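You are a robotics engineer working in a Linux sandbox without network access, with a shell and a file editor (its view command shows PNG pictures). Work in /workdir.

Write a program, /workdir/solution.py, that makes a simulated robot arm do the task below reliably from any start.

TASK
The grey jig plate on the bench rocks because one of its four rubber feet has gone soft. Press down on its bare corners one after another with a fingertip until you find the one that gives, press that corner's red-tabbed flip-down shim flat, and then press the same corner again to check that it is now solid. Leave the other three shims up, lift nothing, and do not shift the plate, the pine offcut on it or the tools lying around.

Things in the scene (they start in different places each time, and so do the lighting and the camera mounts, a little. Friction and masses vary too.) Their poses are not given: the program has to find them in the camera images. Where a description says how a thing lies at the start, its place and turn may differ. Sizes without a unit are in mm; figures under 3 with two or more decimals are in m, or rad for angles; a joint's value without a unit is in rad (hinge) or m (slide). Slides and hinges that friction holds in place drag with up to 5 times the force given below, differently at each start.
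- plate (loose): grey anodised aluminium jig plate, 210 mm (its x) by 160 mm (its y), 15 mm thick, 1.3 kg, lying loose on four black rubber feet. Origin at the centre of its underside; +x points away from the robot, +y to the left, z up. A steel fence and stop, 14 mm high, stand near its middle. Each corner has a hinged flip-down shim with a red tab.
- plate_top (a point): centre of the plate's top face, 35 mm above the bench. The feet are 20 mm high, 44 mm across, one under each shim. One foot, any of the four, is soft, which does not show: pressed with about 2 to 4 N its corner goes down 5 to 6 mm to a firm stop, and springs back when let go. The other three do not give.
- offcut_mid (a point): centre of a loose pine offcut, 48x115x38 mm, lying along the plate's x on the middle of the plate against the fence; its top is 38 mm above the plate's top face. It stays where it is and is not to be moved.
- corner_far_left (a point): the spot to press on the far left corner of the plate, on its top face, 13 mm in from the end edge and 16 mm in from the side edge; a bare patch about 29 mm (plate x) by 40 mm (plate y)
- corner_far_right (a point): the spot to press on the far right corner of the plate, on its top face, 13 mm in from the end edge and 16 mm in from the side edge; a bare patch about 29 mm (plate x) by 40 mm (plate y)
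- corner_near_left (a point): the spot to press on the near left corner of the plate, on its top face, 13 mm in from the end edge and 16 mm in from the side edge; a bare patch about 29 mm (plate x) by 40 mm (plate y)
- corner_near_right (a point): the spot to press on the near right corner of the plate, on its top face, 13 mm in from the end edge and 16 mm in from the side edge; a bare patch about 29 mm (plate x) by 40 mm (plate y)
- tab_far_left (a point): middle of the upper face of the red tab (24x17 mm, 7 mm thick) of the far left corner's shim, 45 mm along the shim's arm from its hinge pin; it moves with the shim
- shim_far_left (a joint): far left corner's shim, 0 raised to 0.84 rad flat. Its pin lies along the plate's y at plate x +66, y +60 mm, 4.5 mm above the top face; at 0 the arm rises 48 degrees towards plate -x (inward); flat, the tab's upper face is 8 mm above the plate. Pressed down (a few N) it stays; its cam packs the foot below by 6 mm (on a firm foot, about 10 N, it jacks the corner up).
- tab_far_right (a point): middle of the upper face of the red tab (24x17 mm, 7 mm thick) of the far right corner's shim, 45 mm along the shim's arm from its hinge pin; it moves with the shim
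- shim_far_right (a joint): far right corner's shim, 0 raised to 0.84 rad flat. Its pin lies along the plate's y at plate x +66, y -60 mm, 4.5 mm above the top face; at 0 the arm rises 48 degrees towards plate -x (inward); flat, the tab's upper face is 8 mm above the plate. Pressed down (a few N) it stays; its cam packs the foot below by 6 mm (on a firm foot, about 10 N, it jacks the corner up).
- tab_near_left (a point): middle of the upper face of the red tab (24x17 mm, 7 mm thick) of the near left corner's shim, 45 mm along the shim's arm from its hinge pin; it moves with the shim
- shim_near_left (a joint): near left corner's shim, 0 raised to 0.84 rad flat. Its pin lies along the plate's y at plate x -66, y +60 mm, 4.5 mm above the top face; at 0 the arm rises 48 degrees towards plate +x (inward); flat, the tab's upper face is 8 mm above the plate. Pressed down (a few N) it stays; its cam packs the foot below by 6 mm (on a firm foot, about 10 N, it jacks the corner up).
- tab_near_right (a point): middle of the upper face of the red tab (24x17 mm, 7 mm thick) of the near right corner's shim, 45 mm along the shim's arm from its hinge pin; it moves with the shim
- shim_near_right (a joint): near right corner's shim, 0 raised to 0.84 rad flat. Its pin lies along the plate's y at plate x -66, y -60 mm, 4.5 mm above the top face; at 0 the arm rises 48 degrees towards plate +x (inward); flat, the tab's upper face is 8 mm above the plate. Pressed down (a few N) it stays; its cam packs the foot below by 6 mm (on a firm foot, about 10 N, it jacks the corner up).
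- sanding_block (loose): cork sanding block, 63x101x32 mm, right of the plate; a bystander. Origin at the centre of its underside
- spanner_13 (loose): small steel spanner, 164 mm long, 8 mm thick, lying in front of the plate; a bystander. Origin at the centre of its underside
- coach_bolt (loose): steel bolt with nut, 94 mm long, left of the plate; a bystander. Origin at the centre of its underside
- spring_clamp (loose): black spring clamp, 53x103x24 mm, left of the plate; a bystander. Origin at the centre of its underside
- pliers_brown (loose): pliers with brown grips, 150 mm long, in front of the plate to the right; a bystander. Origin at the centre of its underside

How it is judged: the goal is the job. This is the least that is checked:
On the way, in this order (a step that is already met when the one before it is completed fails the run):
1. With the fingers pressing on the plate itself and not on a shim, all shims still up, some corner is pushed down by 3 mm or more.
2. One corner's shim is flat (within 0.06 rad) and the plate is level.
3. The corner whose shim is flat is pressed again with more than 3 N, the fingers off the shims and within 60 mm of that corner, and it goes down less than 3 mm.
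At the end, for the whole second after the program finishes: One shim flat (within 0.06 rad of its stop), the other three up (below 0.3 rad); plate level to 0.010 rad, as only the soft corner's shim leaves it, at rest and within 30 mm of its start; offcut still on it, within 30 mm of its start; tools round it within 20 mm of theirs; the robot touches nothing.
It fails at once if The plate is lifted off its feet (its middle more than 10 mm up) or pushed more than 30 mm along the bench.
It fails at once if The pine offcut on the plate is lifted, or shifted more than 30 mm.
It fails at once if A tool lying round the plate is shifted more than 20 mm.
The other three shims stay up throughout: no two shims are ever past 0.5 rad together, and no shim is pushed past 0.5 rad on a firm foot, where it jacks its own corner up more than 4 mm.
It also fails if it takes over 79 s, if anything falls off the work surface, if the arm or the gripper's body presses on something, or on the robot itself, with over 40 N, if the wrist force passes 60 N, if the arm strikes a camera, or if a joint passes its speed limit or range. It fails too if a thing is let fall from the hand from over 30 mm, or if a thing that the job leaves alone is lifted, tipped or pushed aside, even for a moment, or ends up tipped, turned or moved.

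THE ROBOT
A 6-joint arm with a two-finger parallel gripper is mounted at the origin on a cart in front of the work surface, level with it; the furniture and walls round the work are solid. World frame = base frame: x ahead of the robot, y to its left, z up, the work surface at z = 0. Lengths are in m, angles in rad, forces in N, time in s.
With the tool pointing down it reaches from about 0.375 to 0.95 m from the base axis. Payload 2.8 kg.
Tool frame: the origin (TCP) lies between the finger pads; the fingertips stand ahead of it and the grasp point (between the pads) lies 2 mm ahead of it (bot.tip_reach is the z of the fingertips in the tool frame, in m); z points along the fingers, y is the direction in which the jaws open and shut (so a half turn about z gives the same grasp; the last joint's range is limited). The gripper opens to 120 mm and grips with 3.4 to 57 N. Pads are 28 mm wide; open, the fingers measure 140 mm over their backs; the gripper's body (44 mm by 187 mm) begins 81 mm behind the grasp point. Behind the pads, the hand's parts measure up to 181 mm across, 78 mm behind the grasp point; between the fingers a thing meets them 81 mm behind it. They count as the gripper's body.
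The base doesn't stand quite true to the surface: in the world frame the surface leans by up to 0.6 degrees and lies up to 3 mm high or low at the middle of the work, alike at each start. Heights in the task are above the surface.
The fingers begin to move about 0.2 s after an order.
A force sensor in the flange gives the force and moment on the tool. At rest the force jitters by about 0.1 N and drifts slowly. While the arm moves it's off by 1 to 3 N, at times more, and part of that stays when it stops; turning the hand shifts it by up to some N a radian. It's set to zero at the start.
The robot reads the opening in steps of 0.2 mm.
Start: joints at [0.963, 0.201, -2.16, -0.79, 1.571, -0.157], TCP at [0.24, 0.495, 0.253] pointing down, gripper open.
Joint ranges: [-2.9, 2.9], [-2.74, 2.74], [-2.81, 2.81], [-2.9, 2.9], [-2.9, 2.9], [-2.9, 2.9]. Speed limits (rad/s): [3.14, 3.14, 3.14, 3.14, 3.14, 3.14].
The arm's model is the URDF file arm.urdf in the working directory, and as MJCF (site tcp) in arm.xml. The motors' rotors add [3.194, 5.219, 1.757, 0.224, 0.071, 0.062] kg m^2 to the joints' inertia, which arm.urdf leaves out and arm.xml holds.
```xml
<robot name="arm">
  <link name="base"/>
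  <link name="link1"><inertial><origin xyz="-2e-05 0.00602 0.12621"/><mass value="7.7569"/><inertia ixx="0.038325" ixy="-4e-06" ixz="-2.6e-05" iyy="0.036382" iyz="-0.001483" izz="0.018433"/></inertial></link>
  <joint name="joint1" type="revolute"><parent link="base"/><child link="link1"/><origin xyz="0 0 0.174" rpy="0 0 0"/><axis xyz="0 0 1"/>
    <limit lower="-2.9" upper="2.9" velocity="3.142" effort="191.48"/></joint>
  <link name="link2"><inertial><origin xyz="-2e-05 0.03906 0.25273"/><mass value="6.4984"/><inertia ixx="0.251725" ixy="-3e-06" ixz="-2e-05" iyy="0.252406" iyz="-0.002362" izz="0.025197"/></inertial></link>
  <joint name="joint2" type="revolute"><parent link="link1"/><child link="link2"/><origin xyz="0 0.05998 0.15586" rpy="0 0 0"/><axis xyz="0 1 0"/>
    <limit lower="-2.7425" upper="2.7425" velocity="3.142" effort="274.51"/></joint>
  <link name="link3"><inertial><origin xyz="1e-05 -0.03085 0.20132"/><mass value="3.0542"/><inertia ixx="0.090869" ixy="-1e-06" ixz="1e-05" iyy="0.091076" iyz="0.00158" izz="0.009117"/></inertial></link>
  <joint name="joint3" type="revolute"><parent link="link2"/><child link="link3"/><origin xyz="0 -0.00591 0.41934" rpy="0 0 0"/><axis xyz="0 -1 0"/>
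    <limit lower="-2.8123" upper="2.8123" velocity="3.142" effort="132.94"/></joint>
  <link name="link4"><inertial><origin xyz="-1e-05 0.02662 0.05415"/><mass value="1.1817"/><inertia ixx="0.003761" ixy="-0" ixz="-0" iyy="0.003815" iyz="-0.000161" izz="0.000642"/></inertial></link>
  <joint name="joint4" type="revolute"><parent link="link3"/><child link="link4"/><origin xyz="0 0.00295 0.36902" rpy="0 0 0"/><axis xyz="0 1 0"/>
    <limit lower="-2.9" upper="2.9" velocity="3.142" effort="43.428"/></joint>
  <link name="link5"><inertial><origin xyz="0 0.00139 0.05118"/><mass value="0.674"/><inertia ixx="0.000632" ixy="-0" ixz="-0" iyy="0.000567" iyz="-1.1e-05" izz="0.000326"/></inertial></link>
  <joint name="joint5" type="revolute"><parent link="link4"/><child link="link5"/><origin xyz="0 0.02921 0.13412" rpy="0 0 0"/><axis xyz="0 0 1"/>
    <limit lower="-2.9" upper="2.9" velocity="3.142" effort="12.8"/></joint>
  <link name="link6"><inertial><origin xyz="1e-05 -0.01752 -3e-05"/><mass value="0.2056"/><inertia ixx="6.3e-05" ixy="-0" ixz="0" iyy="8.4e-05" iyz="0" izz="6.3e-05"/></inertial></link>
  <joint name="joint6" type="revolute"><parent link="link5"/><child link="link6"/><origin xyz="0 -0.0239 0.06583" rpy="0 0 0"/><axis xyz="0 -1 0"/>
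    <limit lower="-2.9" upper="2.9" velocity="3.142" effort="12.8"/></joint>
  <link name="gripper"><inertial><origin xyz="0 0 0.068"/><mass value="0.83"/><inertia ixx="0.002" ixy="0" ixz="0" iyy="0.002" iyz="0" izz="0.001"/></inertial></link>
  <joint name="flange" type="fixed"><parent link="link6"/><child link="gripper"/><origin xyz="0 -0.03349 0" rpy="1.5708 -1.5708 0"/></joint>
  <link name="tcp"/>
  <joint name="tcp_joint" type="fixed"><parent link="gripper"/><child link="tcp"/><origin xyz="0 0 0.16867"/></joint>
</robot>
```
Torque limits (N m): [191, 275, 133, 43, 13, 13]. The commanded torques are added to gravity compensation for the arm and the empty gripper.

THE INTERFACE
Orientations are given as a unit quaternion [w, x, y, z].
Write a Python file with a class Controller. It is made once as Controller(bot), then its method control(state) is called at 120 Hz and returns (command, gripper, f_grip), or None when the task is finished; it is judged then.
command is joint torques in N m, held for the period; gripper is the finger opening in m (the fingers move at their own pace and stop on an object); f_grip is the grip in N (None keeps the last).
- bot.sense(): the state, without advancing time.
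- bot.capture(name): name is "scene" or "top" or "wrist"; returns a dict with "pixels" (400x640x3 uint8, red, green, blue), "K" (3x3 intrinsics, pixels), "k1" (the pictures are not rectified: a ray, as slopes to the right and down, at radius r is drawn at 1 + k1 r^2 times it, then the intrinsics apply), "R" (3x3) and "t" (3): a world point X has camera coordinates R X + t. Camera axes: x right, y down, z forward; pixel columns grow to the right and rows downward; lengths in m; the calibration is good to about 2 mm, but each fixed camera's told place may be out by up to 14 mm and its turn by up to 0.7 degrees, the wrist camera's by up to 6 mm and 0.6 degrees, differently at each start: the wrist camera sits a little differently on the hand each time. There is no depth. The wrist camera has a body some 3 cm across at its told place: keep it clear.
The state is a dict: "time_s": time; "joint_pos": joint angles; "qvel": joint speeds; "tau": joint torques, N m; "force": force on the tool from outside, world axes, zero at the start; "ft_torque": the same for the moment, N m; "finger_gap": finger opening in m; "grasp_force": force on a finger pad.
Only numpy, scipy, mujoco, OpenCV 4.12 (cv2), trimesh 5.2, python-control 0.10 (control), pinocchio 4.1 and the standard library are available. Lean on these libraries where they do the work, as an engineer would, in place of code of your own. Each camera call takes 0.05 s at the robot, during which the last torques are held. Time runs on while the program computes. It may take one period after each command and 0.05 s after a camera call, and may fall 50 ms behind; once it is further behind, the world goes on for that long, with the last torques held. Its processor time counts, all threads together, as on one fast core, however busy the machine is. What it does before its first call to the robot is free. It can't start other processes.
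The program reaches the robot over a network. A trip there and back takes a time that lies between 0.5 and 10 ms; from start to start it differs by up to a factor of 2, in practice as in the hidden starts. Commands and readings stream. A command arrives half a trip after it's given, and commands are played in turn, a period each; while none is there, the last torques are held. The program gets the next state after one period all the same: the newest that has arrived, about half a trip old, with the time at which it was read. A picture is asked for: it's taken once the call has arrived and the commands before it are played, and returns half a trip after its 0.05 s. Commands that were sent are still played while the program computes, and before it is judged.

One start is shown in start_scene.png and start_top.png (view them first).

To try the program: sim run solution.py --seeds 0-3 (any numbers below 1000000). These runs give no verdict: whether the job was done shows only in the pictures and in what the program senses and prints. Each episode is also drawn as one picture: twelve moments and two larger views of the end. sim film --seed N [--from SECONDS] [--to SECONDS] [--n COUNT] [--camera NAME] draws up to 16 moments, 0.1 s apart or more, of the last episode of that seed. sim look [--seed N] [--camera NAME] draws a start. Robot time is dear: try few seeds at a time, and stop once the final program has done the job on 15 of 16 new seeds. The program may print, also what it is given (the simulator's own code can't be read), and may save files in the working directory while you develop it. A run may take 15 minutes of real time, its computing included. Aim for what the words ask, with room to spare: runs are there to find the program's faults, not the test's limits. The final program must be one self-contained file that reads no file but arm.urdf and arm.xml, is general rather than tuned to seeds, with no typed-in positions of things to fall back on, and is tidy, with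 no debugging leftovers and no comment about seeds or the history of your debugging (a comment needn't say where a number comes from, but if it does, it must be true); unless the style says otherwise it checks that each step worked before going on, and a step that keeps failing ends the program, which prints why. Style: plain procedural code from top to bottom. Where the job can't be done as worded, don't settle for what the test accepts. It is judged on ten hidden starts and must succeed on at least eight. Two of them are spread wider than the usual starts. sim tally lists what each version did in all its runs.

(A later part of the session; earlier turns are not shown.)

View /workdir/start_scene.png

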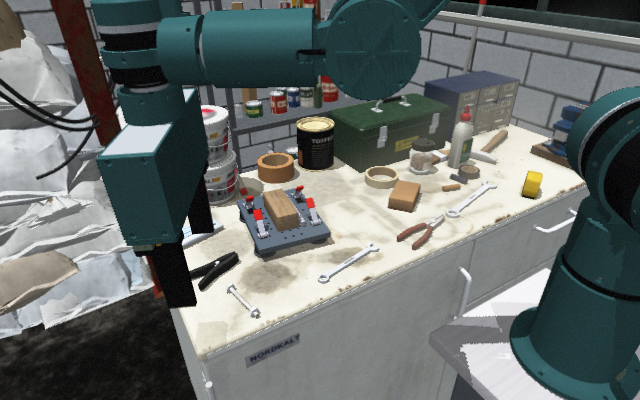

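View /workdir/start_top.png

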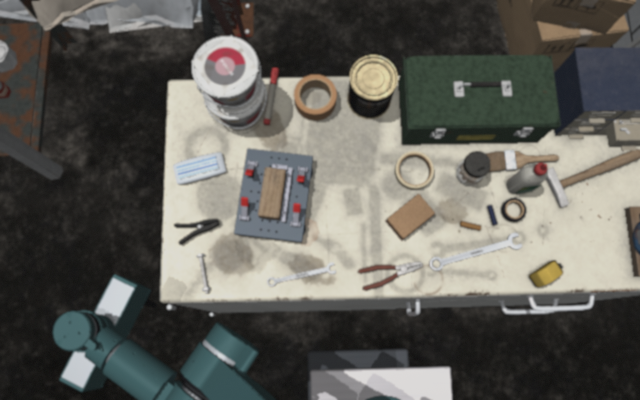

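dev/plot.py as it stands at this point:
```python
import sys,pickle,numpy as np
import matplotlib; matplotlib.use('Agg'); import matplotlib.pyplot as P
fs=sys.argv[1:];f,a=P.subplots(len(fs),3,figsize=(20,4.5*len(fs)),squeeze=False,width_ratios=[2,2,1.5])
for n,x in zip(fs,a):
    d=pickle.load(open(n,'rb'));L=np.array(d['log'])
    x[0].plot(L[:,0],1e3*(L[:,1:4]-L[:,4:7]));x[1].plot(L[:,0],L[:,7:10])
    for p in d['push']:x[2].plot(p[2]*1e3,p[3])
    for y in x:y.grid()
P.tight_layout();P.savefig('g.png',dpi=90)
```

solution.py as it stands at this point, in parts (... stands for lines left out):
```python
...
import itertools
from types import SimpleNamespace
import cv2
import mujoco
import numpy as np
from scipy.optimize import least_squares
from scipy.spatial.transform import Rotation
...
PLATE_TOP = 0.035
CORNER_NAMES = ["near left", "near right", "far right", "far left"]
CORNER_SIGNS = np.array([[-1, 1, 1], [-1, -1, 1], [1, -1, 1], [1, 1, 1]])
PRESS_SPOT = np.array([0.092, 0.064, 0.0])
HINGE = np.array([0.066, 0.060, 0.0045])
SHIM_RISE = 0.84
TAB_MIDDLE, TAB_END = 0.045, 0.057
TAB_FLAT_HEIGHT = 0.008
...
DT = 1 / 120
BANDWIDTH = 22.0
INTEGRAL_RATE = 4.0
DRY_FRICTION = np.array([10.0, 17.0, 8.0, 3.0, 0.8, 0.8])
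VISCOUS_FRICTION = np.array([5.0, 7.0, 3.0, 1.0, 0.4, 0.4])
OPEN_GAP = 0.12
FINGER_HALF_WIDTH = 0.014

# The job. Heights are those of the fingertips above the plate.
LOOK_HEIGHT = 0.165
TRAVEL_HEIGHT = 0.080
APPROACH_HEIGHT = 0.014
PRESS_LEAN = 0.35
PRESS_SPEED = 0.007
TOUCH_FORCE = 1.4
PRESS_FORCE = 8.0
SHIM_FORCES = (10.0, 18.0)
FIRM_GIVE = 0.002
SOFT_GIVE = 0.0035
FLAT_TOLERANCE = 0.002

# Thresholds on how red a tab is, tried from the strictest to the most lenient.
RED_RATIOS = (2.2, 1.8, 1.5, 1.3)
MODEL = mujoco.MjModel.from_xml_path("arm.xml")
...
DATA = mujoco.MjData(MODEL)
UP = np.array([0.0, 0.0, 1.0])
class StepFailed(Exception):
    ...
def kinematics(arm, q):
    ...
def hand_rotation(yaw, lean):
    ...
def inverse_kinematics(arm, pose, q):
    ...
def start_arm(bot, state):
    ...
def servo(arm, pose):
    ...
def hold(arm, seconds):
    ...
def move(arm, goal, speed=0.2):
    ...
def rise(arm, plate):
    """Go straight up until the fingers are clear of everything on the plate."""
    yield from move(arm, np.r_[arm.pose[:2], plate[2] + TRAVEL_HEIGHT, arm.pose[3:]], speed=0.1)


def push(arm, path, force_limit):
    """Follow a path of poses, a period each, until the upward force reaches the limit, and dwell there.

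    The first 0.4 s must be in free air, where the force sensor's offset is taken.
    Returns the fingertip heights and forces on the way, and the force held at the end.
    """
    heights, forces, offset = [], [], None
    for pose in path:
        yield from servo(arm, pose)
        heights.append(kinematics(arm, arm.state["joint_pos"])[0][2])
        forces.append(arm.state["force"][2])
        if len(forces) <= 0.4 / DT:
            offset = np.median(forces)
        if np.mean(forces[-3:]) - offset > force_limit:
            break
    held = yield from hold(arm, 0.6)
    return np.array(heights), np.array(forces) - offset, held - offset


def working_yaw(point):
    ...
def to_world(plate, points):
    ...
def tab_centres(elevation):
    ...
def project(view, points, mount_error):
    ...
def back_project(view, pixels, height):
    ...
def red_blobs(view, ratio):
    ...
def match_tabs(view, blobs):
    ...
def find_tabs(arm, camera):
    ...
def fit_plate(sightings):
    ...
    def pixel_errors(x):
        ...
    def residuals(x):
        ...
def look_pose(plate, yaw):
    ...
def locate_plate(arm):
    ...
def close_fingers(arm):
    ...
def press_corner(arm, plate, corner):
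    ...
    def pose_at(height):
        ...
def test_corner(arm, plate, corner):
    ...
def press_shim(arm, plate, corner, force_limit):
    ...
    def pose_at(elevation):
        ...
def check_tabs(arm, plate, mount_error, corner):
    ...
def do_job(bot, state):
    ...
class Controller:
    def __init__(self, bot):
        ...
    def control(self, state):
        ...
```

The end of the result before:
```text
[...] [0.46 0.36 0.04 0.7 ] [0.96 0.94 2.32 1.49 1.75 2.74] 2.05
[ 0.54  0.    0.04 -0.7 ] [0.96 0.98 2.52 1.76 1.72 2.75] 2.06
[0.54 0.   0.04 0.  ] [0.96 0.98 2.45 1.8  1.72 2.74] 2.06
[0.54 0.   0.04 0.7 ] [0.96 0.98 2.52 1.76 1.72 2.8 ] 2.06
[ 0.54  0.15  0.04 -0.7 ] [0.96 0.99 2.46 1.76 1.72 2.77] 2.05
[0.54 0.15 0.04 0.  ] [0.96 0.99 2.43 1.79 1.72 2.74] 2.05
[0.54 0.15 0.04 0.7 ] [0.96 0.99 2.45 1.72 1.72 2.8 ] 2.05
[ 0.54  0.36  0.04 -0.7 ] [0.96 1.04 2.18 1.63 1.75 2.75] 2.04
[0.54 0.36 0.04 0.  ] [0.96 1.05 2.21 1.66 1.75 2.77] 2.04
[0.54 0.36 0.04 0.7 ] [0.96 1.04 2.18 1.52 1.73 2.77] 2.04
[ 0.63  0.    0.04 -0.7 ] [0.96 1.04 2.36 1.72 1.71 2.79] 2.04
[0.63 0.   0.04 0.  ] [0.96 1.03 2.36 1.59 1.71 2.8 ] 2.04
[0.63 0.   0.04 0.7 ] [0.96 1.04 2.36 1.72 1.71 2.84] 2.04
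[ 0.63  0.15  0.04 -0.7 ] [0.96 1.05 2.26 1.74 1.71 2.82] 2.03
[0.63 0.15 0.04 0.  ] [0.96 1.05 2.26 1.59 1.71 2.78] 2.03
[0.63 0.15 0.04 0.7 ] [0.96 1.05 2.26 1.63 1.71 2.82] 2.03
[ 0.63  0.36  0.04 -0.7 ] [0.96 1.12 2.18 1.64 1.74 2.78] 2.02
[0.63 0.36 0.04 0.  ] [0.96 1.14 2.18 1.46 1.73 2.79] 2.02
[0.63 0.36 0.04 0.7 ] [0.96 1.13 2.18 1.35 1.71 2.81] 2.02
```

```bash
cd /workdir; rm dev/r_*; cat solution.py dev/wrap.txt > dev/t.py; sim run dev/t.py --seeds 11,19,29,31; python3 dev/plot.py dev/r_*.pkl
```

View /workdir/g.png

```text
seed 11: ran (28.86 s)
  peaks (forces smoothed over 0.04 s; joint_speed as a share of its limit): {'wrist_N': 12.18, 'joint_speed': 0.63}
  printed:
    plate at x 0.545, y 0.114, z 0.034, yaw -0.48 (fit 0.8 px)
    near left corner: gave 6.1 mm under 8.4 N
    near left shim: pressed with 10.3 N to 8.4 mm above the plate
    near left corner: gave 0.7 mm under 7.9 N
    one tab is flat and three are up, all within 1.5 px of their places
    done: the near left corner is shimmed and solid
    dev/r_146589.pkl
seed 19: ran (42.04 s)
  peaks (forces smoothed over 0.04 s; joint_speed as a share of its limit): {'wrist_N': 11.85, 'joint_speed': 0.63}
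  printed:
    plate at x 0.432, y 0.318, z 0.035, yaw -0.00 (fit 1.2 px)
    near left corner: gave 0.4 mm under 9.0 N
    near right corner: gave 0.3 mm under 8.7 N
    far right corner: gave 0.2 mm under 8.6 N
    far left corner: gave 6.0 mm under 8.2 N
    far left shim: pressed with 10.9 N to 8.6 mm above the plate
    far left corner: gave 0.8 mm under 8.4 N
    one tab is flat and three are up, all within 2.4 px of their places
    done: the far left corner is shimmed and solid
    dev/r_162440.pkl
seed 29: ran (45.93 s)
  peaks (forces smoothed over 0.04 s; joint_speed as a share of its limit): {'wrist_N': 11.1, 'joint_speed': 0.63}
  printed:
    plate at x 0.525, y 0.075, z 0.035, yaw 0.12 (fit 0.6 px)
    near left corner: gave 0.3 mm under 8.7 N
    near right corner: gave 0.3 mm under 8.8 N
    far right corner: gave 0.3 mm under 8.2 N
    far left corner: gave 6.1 mm under 8.3 N
    far left shim: pressed with 10.0 N to 7.7 mm above the plate
    far left corner: gave 0.8 mm under 8.5 N
    one tab is flat and three are up, all within 0.9 px of their places
    done: the far left corner is shimmed and solid
    dev/r_141082.pkl
seed 31: ran (45.51 s)
  peaks (forces smoothed over 0.04 s; joint_speed as a share of its limit): {'wrist_N': 11.41, 'joint_speed': 0.63}
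  printed:
    plate at x 0.608, y 0.097, z 0.034, yaw 0.05 (fit 0.8 px)
    near left corner: gave 0.3 mm under 8.6 N
    near right corner: gave 0.3 mm under 8.8 N
    far right corner: gave 0.3 mm under 8.1 N
    far left corner: gave 6.0 mm under 7.8 N
    far left shim: pressed with 10.6 N to 8.8 mm above the plate
    far left corner: gave 0.8 mm under 8.1 N
    one tab is flat and three are up, all within 1.0 px of their places
    done: the far left corner is shimmed and solid
    dev/r_188797.pkl
seed 11 drawn, picture: /workdir/pics/film_8_11.png
seed 19 drawn, picture: /workdir/pics/film_8_19.png
seed 29 drawn, picture: /workdir/pics/film_8_29.png
seed 31 drawn, picture: /workdir/pics/film_8_31.png
4 run
```

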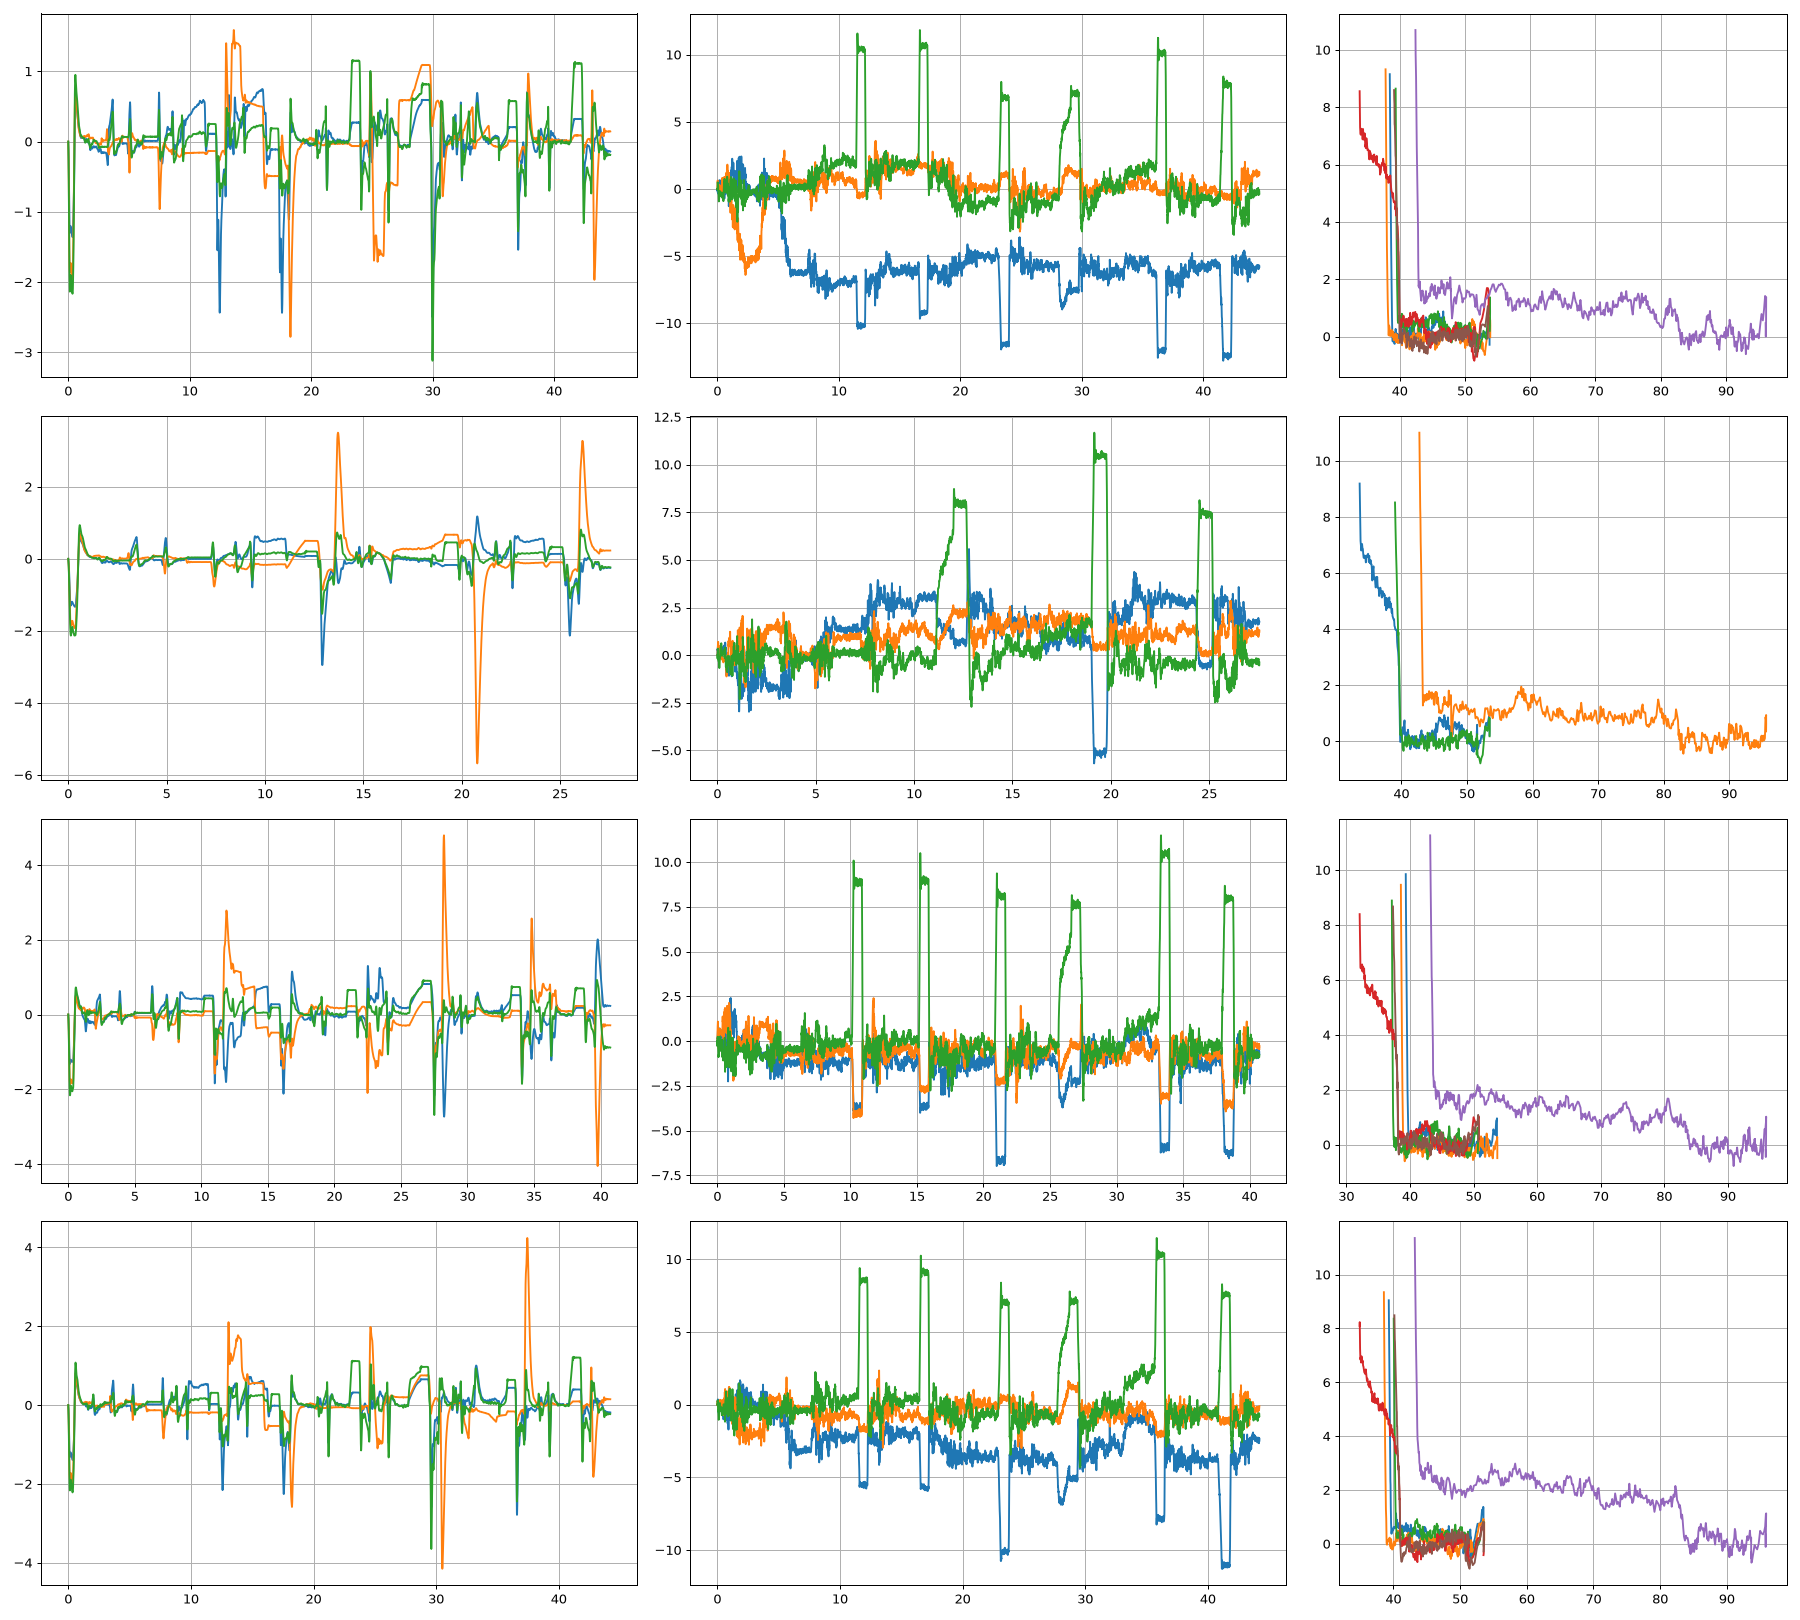

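```bash
cd /workdir; sed -i 's/^TOUCH_FORCE = 1.4/TOUCH_FORCE = 1.7/; s/^PRESS_FORCE = 8.0/PRESS_FORCE = 9.0/; s/The first 0.4 s must/The first 0.7 s must/; s/<= 0.4 \/ DT/<= 0.7 \/ DT/; s/test_corner/probe_corner/' solution.py; sed -n '1,55p;235,400p' solution.py; sim run solution.py --seeds 1000-1007
```

```text
"""Find the jig plate's soft corner by pressing, flip its shim flat, and press again.

The job is the generator do_job(), which reads from top to bottom. Each `yield` below it
sends one torque command and receives the next state.
"""
import itertools
from types import SimpleNamespace

import cv2
import mujoco
import numpy as np
from scipy.optimize import least_squares
from scipy.spatial.transform import Rotation

# The plate, in its own axes with the origin at the centre of its top face.
PLATE_TOP = 0.035
CORNER_NAMES = ["near left", "near right", "far right", "far left"]
CORNER_SIGNS = np.array([[-1, 1, 1], [-1, -1, 1], [1, -1, 1], [1, 1, 1]])
PRESS_SPOT = np.array([0.092, 0.064, 0.0])
HINGE = np.array([0.066, 0.060, 0.0045])
SHIM_RISE = 0.84
TAB_MIDDLE, TAB_END = 0.045, 0.057
TAB_FLAT_HEIGHT = 0.008

# The arm.
DT = 1 / 120
BANDWIDTH = 22.0
INTEGRAL_RATE = 4.0
DRY_FRICTION = np.array([10.0, 17.0, 8.0, 3.0, 0.8, 0.8])
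VISCOUS_FRICTION = np.array([5.0, 7.0, 3.0, 1.0, 0.4, 0.4])
OPEN_GAP = 0.12
FINGER_HALF_WIDTH = 0.014

# The job. Heights are those of the fingertips above the plate.
LOOK_HEIGHT = 0.165
TRAVEL_HEIGHT = 0.080
APPROACH_HEIGHT = 0.014
PRESS_LEAN = 0.35
PRESS_SPEED = 0.007
TOUCH_FORCE = 1.7
PRESS_FORCE = 9.0
SHIM_FORCES = (10.0, 18.0)
FIRM_GIVE = 0.002
SOFT_GIVE = 0.0035
FLAT_TOLERANCE = 0.002

# Thresholds on how red a tab is, tried from the strictest to the most lenient.
RED_RATIOS = (2.2, 1.8, 1.5, 1.3)

MODEL = mujoco.MjModel.from_xml_path("arm.xml")
MODEL.opt.gravity[:] = 0  # The robot adds its own gravity compensation.
DATA = mujoco.MjData(MODEL)
UP = np.array([0.0, 0.0, 1.0])


        blobs = red_blobs(view, ratio)
        if len(blobs) >= 4:
            misfit, plate, pixels = match_tabs(view, blobs)
            if misfit < 0.008:
                return view, plate, pixels
    return None


def fit_plate(sightings):
    """Fit the plate pose and the wrist camera's mount error to views taken at different hand yaws."""
    tabs = tab_centres(SHIM_RISE)

    def pixel_errors(x):
        return np.ravel([project(view, to_world(x[:4], tabs), x[4:]) - pixels for view, _, pixels in sightings])

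    def residuals(x):
        return np.r_[pixel_errors(x), (x[2] - PLATE_TOP) / 0.002, x[4:7] / 0.004, x[7:] / 0.007]

    x = least_squares(residuals, np.r_[sightings[0][1], np.zeros(6)], x_scale=0.01, loss="soft_l1", ftol=1e-4).x
    return x[:4], x[4:], np.sqrt(np.mean(pixel_errors(x) ** 2))


# ---------------------------------------------------------------- The steps

def look_pose(plate, yaw):
    """Hand pose from which the wrist camera sees the whole plate."""
    return np.r_[plate[:3] + [-0.035 * np.cos(yaw), -0.035 * np.sin(yaw), LOOK_HEIGHT], yaw, 0.0]


def locate_plate(arm):
    """Find the plate roughly from above, then closely with the wrist camera."""
    for camera in ("top", "top", "scene"):
        sighting = yield from find_tabs(arm, camera)
        if sighting:
            break
    else:
        raise StepFailed("the fixed cameras do not show the four red tabs")
    rough = sighting[1]

    last_yaw = working_yaw(rough) - 0.1
    sightings = []
    for turn in (2.8, 1.4, 0.0, 2.1, 0.7):
        yield from move(arm, look_pose(rough, last_yaw - turn))
        sighting = yield from find_tabs(arm, "wrist")
        if sighting:
            sightings.append(sighting)
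        if len(sightings) == 3:
            break
    else:
        raise StepFailed("the wrist camera does not show the four red tabs")
    plate, mount_error, pixel_error = fit_plate(sightings)
    if pixel_error > 3:
        raise StepFailed(f"the views of the plate disagree by {pixel_error:.1f} pixels")
    print(f"plate at x {plate[0]:.3f}, y {plate[1]:.3f}, z {plate[2]:.3f}, yaw {plate[3]:.2f}"
          f" (fit {pixel_error:.1f} px)")
    if arm.pose[3] < last_yaw - 0.1:  # Finish turning up here, where the hand has room.
        yield from move(arm, look_pose(plate, last_yaw))
    return plate, mount_error


def close_fingers(arm):
    """Shut the fingers, so that they press as one."""
    arm.gap = 0.0
    for _ in range(30):
        yield from hold(arm, 0.1)
        if arm.state["finger_gap"] < 0.002:
            return
    raise StepFailed("the fingers do not close")


def press_corner(arm, plate, corner):
    """Press a bare corner. Returns how far it gave, the force held and the height of first touch.

    The hand leans in over the plate, clear of what stands round it, and presses with a fingertip edge.
    """
    spot = to_world(plate, CORNER_SIGNS[corner] * PRESS_SPOT)
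    yaw, lean = working_yaw(spot), -PRESS_LEAN
    if CORNER_SIGNS[corner, 0] > 0:  # Leaning back folds the elbow, so do less of it close to the base.
        lean = np.interp(spot[0], (0.52, 0.62), (0.12, PRESS_LEAN))
    edge = np.sign(lean) * FINGER_HALF_WIDTH * hand_rotation(yaw, lean)[:, 0]

    def pose_at(height):
        return np.r_[spot - edge + height * UP, yaw, lean]

    yield from move(arm, pose_at(TRAVEL_HEIGHT))
    yield from move(arm, pose_at(APPROACH_HEIGHT), speed=0.08)
    path = map(pose_at, np.arange(APPROACH_HEIGHT, -0.018, -PRESS_SPEED * DT))
    heights, forces, held = yield from push(arm, path, PRESS_FORCE)
    yield from rise(arm, plate)

    touch = heights[np.flatnonzero(forces < TOUCH_FORCE)[-1]]
    give = touch - heights[-1]
    print(f"{CORNER_NAMES[corner]} corner: gave {give * 1000:.1f} mm under {held:.1f} N")
    return give, held, touch + edge[2]


def probe_corner(arm, plate, corner):
    """Press a corner until the answer is clear. Returns whether it is soft, and its height at rest."""
    for _ in range(3):
        give, held, surface = yield from press_corner(arm, plate, corner)
        on_plate = held > PRESS_FORCE / 2 and abs(surface - plate[2]) < 0.007
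        if on_plate and not FIRM_GIVE < give < SOFT_GIVE:
            return give >= SOFT_GIVE, surface
    raise StepFailed(f"pressing the {CORNER_NAMES[corner]} corner gives no clear answer")


def press_shim(arm, plate, corner, force_limit):
    """Swing a shim down, following its tab's arc. Returns the height at which the fingertips stopped."""
    yaw = working_yaw(to_world(plate, CORNER_SIGNS[corner] * HINGE))

    def pose_at(elevation):
        # The fingers run slightly ahead of the tab inwards, so that friction cannot jam the hinge.
        inward = 0.068 * np.cos(max(elevation, 0) + 0.06) - 0.016
        height = TAB_FLAT_HEIGHT + TAB_END * np.sin(elevation)
        point = CORNER_SIGNS[corner] * [HINGE[0] - inward, HINGE[1], height]
        return np.r_[to_world(plate, point), yaw, 0.0]

    elevations = np.r_[np.arange(1.2, 0.1, -0.35 * DT), np.arange(0.1, -0.2, -0.14 * DT)]
    start = pose_at(elevations[0])
    yield from move(arm, np.r_[start[:2], plate[2] + TRAVEL_HEIGHT, start[3:]])
    yield from move(arm, start)
    heights, _, held = yield from push(arm, map(pose_at, elevations), force_limit)
    yield from rise(arm, plate)
    print(f"{CORNER_NAMES[corner]} shim: pressed with {held:.1f} N"
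          f" to {(heights[-1] - plate[2]) * 1000:.1f} mm above the plate")
    return heights[-1]


def check_tabs(arm, plate, mount_error, corner):
    """Draw back, and see that this corner's tab lies flat and the others stand where they stood."""
    tabs = tab_centres(SHIM_RISE)
    tabs[corner] = tab_centres(0.0)[corner]
    for turn in (0.1, 0.8):
        yield from move(arm, look_pose(plate, working_yaw(plate) - turn))
        yield from hold(arm, 0.25)
        view = arm.bot.capture("wrist")
        expected = project(view, to_world(plate, tabs), mount_error)
        blobs = np.vstack([red_blobs(view, ratio) for ratio in RED_RATIOS])
        misfit = np.linalg.norm(expected[:, None] - blobs, axis=2).min(axis=1, initial=np.inf).max()
        yield from hold(arm, 0.25)
        if misfit < 6:
            print(f"one tab is flat and three are up, all within {misfit:.1f} px of their places")
            return
    raise StepFailed(f"a tab is {misfit:.0f} pixels from where it should be")


def do_job(bot, state):
    arm = start_arm(bot, state)
    plate, mount_error = yield from locate_plate(arm)
    yield from close_fingers(arm)

    for corner in range(4):
        soft, surface = yield from probe_corner(arm, plate, corner)
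        if soft:
            break
    else:
        raise StepFailed("none of the corners gives")

    for force_limit in SHIM_FORCES:
        tab_height = yield from press_shim(arm, plate, corner, force_limit)
        if tab_height > surface + TAB_FLAT_HEIGHT + FLAT_TOLERANCE:
            continue
        soft, _ = yield from probe_corner(arm, plate, corner)
        if not soft:
            break
    else:
seed 1000: ran (33.83 s)
  peaks (forces smoothed over 0.04 s; joint_speed as a share of its limit): {'wrist_N': 11.85, 'joint_speed': 0.63}
  printed:
    plate at x 0.528, y 0.200, z 0.035, yaw -0.43 (fit 0.8 px)
    near left corner: gave 0.3 mm under 9.7 N
    near right corner: gave 6.3 mm under 9.6 N
    near right shim: pressed with 10.2 N to 7.6 mm above the plate
    near right corner: gave 0.8 mm under 9.5 N
    one tab is flat and three are up, all within 1.3 px of their places
    done: the near right corner is shimmed and solid
seed 1001: ran (44.51 s)
  peaks (forces smoothed over 0.04 s; joint_speed as a share of its limit): {'wrist_N': 11.58, 'joint_speed': 0.63}
  printed:
    plate at x 0.516, y 0.169, z 0.034, yaw 0.28 (fit 0.7 px)
    near left corner: gave 0.3 mm under 9.0 N
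    near right corner: gave 0.3 mm under 9.3 N
    far right corner: gave 0.3 mm under 9.1 N
    far left corner: gave 6.1 mm under 9.3 N
    far left shim: pressed with 10.6 N to 8.5 mm above the plate
    far left corner: gave 0.9 mm under 9.4 N
    one tab is flat and three are up, all within 1.3 px of their places
    done: the far left corner is shimmed and solid
seed 1002: ran (34.42 s)
  peaks (forces smoothed over 0.04 s; joint_speed as a share of its limit): {'wrist_N': 11.48, 'joint_speed': 0.63}
  printed:
    plate at x 0.569, y 0.146, z 0.035, yaw -0.58 (fit 1.0 px)
    near left corner: gave 0.3 mm under 9.8 N
    near right corner: gave 6.2 mm under 9.4 N
    near right shim: pressed with 10.2 N to 7.2 mm above the plate
    near right corner: gave 0.8 mm under 9.2 N
    one tab is flat and three are up, all within 2.0 px of their places
    done: the near right corner is shimmed and solid
seed 1003: ran (45.55 s)
  peaks (forces smoothed over 0.04 s; joint_speed as a share of its limit): {'wrist_N': 11.94, 'joint_speed': 0.63}
  printed:
    plate at x 0.564, y 0.132, z 0.035, yaw 0.11 (fit 1.5 px)
    near left corner: gave 0.3 mm under 10.1 N
    near right corner: gave 0.3 mm under 10.0 N
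    far right corner: gave 0.3 mm under 9.3 N
    far left corner: gave 6.1 mm under 9.4 N
    far left shim: pressed with 10.1 N to 8.6 mm above the plate
    far left corner: gave 0.8 mm under 9.3 N
    one tab is flat and three are up, all within 1.3 px of their places
    done: the far left corner is shimmed and solid
seed 1004: ran (34.68 s)
  peaks (forces smoothed over 0.04 s; joint_speed as a share of its limit): {'wrist_N': 11.78, 'joint_speed': 0.63}
  printed:
    plate at x 0.533, y 0.124, z 0.035, yaw -0.17 (fit 0.8 px)
    near left corner: gave 0.3 mm under 10.0 N
    near right corner: gave 6.1 mm under 9.1 N
    near right shim: pressed with 10.1 N to 6.8 mm above the plate
    near right corner: gave 0.8 mm under 9.2 N
    one tab is flat and three are up, all within 1.2 px of their places
    done: the near right corner is shimmed and solid
seed 1005: ran (45.73 s)
  peaks (forces smoothed over 0.04 s; joint_speed as a share of its limit): {'wrist_N': 11.57, 'joint_speed': 0.63}
  printed:
    plate at x 0.550, y 0.140, z 0.035, yaw 0.28 (fit 0.9 px)
    near left corner: gave 0.4 mm under 10.2 N
    near right corner: gave 0.3 mm under 9.5 N
    far right corner: gave 0.3 mm under 8.9 N
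    far left corner: gave 6.1 mm under 9.4 N
    far left shim: pressed with 10.1 N to 8.2 mm above the plate
    far left corner: gave 0.8 mm under 8.8 N
    one tab is flat and three are up, all within 2.4 px of their places
    done: the far left corner is shimmed and solid
seed 1006: ran (45.28 s)
  peaks (forces smoothed over 0.04 s; joint_speed as a share of its limit): {'wrist_N': 11.57, 'joint_speed': 0.63}
  printed:
    plate at x 0.543, y 0.099, z 0.034, yaw -0.50 (fit 0.6 px)
    near left corner: gave 0.3 mm under 9.6 N
    near right corner: gave 0.3 mm under 8.9 N
    far right corner: gave 0.3 mm under 9.7 N
    far left corner: gave 6.2 mm under 9.4 N
    far left shim: pressed with 10.3 N to 9.0 mm above the plate
    far left corner: gave 0.9 mm under 9.1 N
    one tab is flat and three are up, all within 1.2 px of their places
    done: the far left corner is shimmed and solid
seed 1007: ran (45.08 s)
  peaks (forces smoothed over 0.04 s; joint_speed as a share of its limit): {'wrist_N': 12.39, 'joint_speed': 0.63}
  printed:
    plate at x 0.569, y 0.174, z 0.034, yaw -0.00 (fit 0.6 px)
    near left corner: gave 0.3 mm under 9.9 N
    near right corner: gave 0.3 mm under 10.1 N
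    far right corner: gave 0.3 mm under 9.2 N
    far left corner: gave 6.1 mm under 9.3 N
    far left shim: pressed with 10.3 N to 9.1 mm above the plate
    far left corner: gave 0.9 mm under 9.2 N
    one tab is flat and three are up, all within 0.9 px of their places
    done: the far left corner is shimmed and solid
seed 1000 drawn, picture: /workdir/pics/film_16_1000.png
seed 1001 drawn, picture: /workdir/pics/film_16_1001.png
seed 1002 drawn, picture: /workdir/pics/film_16_1002.png
seed 1003 drawn, picture: /workdir/pics/film_16_1003.png
seed 1004 drawn, picture: /workdir/pics/film_16_1004.png
seed 1005 drawn, picture: /workdir/pics/film_16_1005.png
seed 1006 drawn, picture: /workdir/pics/film_16_1006.png
seed 1007 drawn, picture: /workdir/pics/film_16_1007.png
8 run
```

```bash
cd /workdir; sim run solution.py --seeds 1008-1015 | grep -v "gave 0.[234]\|drawn\|printed"; python3 -c "
import cv2,glob,numpy as np
im=[cv2.imread(glob.glob(f'pics/film_*_{s}.png')[0])[675:1050,50:550] for s in range(1000,1016)]
cv2.imwrite('m.png',np.vstack([np.hstack(im[i:i+4]) for i in range(0,16,4)]))"; sim tally
```

View /workdir/m.png

```text
seed 1008: ran (41.13 s)
  peaks (forces smoothed over 0.04 s; joint_speed as a share of its limit): {'wrist_N': 11.56, 'joint_speed': 0.63}
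    plate at x 0.529, y 0.113, z 0.035, yaw -0.23 (fit 0.8 px)
    far right corner: gave 6.2 mm under 9.5 N
    far right shim: pressed with 10.1 N to 6.9 mm above the plate
    far right corner: gave 0.8 mm under 9.2 N
    one tab is flat and three are up, all within 1.4 px of their places
    done: the far right corner is shimmed and solid
seed 1009: ran (28.82 s)
  peaks (forces smoothed over 0.04 s; joint_speed as a share of its limit): {'wrist_N': 12.39, 'joint_speed': 0.63}
    plate at x 0.527, y 0.140, z 0.034, yaw -0.46 (fit 0.6 px)
    near left corner: gave 6.1 mm under 9.3 N
    near left shim: pressed with 10.4 N to 8.5 mm above the plate
    near left corner: gave 0.9 mm under 9.5 N
    one tab is flat and three are up, all within 0.7 px of their places
    done: the near left corner is shimmed and solid
seed 1010: ran (28.48 s)
  peaks (forces smoothed over 0.04 s; joint_speed as a share of its limit): {'wrist_N': 12.31, 'joint_speed': 0.63}
    plate at x 0.542, y 0.206, z 0.034, yaw 0.05 (fit 0.8 px)
    near left corner: gave 6.3 mm under 9.7 N
    near left shim: pressed with 10.1 N to 9.0 mm above the plate
    near left corner: gave 0.9 mm under 9.0 N
    one tab is flat and three are up, all within 1.6 px of their places
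    done: the near left corner is shimmed and solid
seed 1011: ran (34.29 s)
  peaks (forces smoothed over 0.04 s; joint_speed as a share of its limit): {'wrist_N': 11.67, 'joint_speed': 0.63}
    plate at x 0.557, y 0.149, z 0.035, yaw 0.08 (fit 1.1 px)
    near right corner: gave 6.0 mm under 9.3 N
    near right shim: pressed with 10.1 N to 7.6 mm above the plate
    near right corner: gave 0.8 mm under 9.5 N
    one tab is flat and three are up, all within 0.9 px of their places
    done: the near right corner is shimmed and solid
seed 1012: ran (45.58 s)
  peaks (forces smoothed over 0.04 s; joint_speed as a share of its limit): {'wrist_N': 11.98, 'joint_speed': 0.63}
    plate at x 0.586, y 0.142, z 0.035, yaw -0.01 (fit 0.7 px)
    far left corner: gave 6.2 mm under 9.4 N
    far left shim: pressed with 10.2 N to 8.7 mm above the plate
    far left corner: gave 0.8 mm under 9.0 N
    one tab is flat and three are up, all within 1.4 px of their places
    done: the far left corner is shimmed and solid
seed 1013: ran (34.37 s)
  peaks (forces smoothed over 0.04 s; joint_speed as a share of its limit): {'wrist_N': 11.78, 'joint_speed': 0.63}
    plate at x 0.599, y 0.127, z 0.035, yaw 0.12 (fit 0.6 px)
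    near right corner: gave 6.1 mm under 9.5 N
    near right shim: pressed with 9.9 N to 7.7 mm above the plate
    near right corner: gave 0.8 mm under 9.2 N
    one tab is flat and three are up, all within 1.3 px of their places
    done: the near right corner is shimmed and solid
seed 1014: ran (38.86 s)
  peaks (forces smoothed over 0.04 s; joint_speed as a share of its limit): {'wrist_N': 11.17, 'joint_speed': 0.63}
    plate at x 0.490, y 0.284, z 0.035, yaw 0.04 (fit 0.8 px)
    far right corner: gave 6.2 mm under 9.4 N
    far right shim: pressed with 10.4 N to 8.1 mm above the plate
    far right corner: gave 0.8 mm under 9.0 N
    one tab is flat and three are up, all within 1.1 px of their places
    done: the far right corner is shimmed and solid
seed 1015: ran (44.0 s)
  peaks (forces smoothed over 0.04 s; joint_speed as a share of its limit): {'wrist_N': 11.78, 'joint_speed': 0.63}
    plate at x 0.506, y 0.268, z 0.034, yaw -0.33 (fit 0.9 px)
    far left corner: gave 6.3 mm under 9.3 N
    far left shim: pressed with 10.4 N to 9.2 mm above the plate
    far left corner: gave 0.9 mm under 9.3 N
    one tab is flat and three are up, all within 1.3 px of their places
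    done: the far left corner is shimmed and solid
8 run
version 1, dev/p0.py: 1 runs, on seeds 1; peak wrist force 0 N, highest fall 0 mm, largest shift of a thing to be left alone 0 mm
version 2, dev/p1.py: 1 runs, on seeds 3; peak wrist force 1 N, highest fall 0 mm, largest shift of a thing to be left alone 0 mm
version 3, dev/t.py: 2 runs, on seeds 3,25; peak wrist force 17 N, highest fall 0 mm, largest shift of a thing to be left alone 0 mm
version 4, dev/t.py: 4 runs, on seeds 11,19,29,31; peak wrist force 12 N, highest fall 0 mm, largest shift of a thing to be left alone 0 mm
version 5, solution.py as it stands: 16 runs, on seeds 1000-1015; peak wrist force 12 N, highest fall 0 mm, largest shift of a thing to be left alone 0 mm
```

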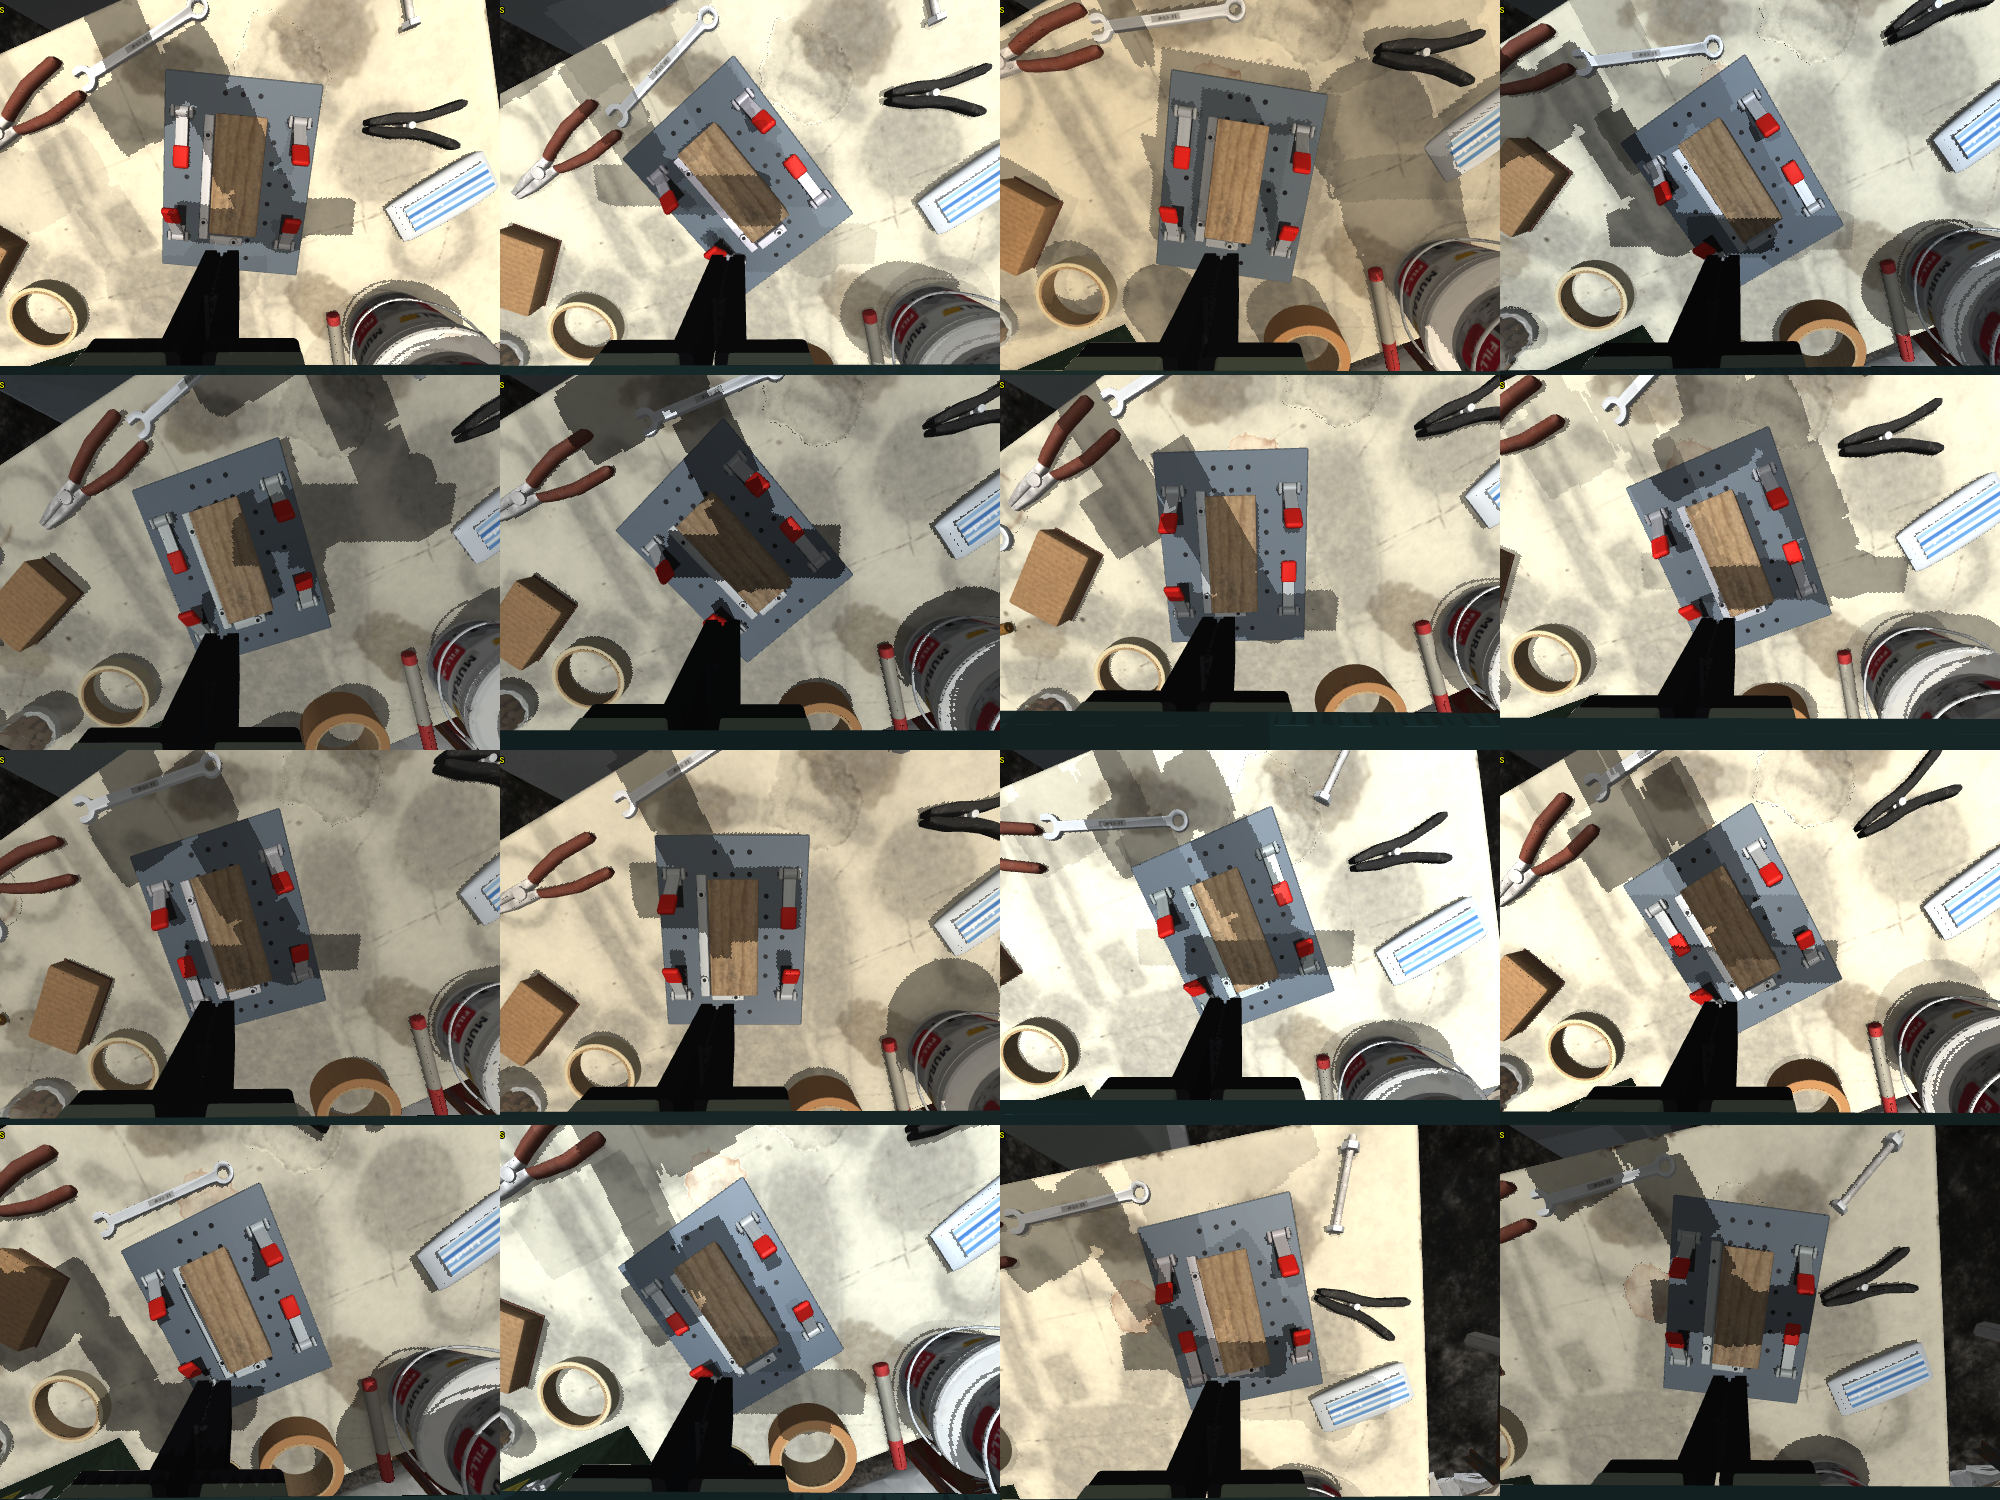

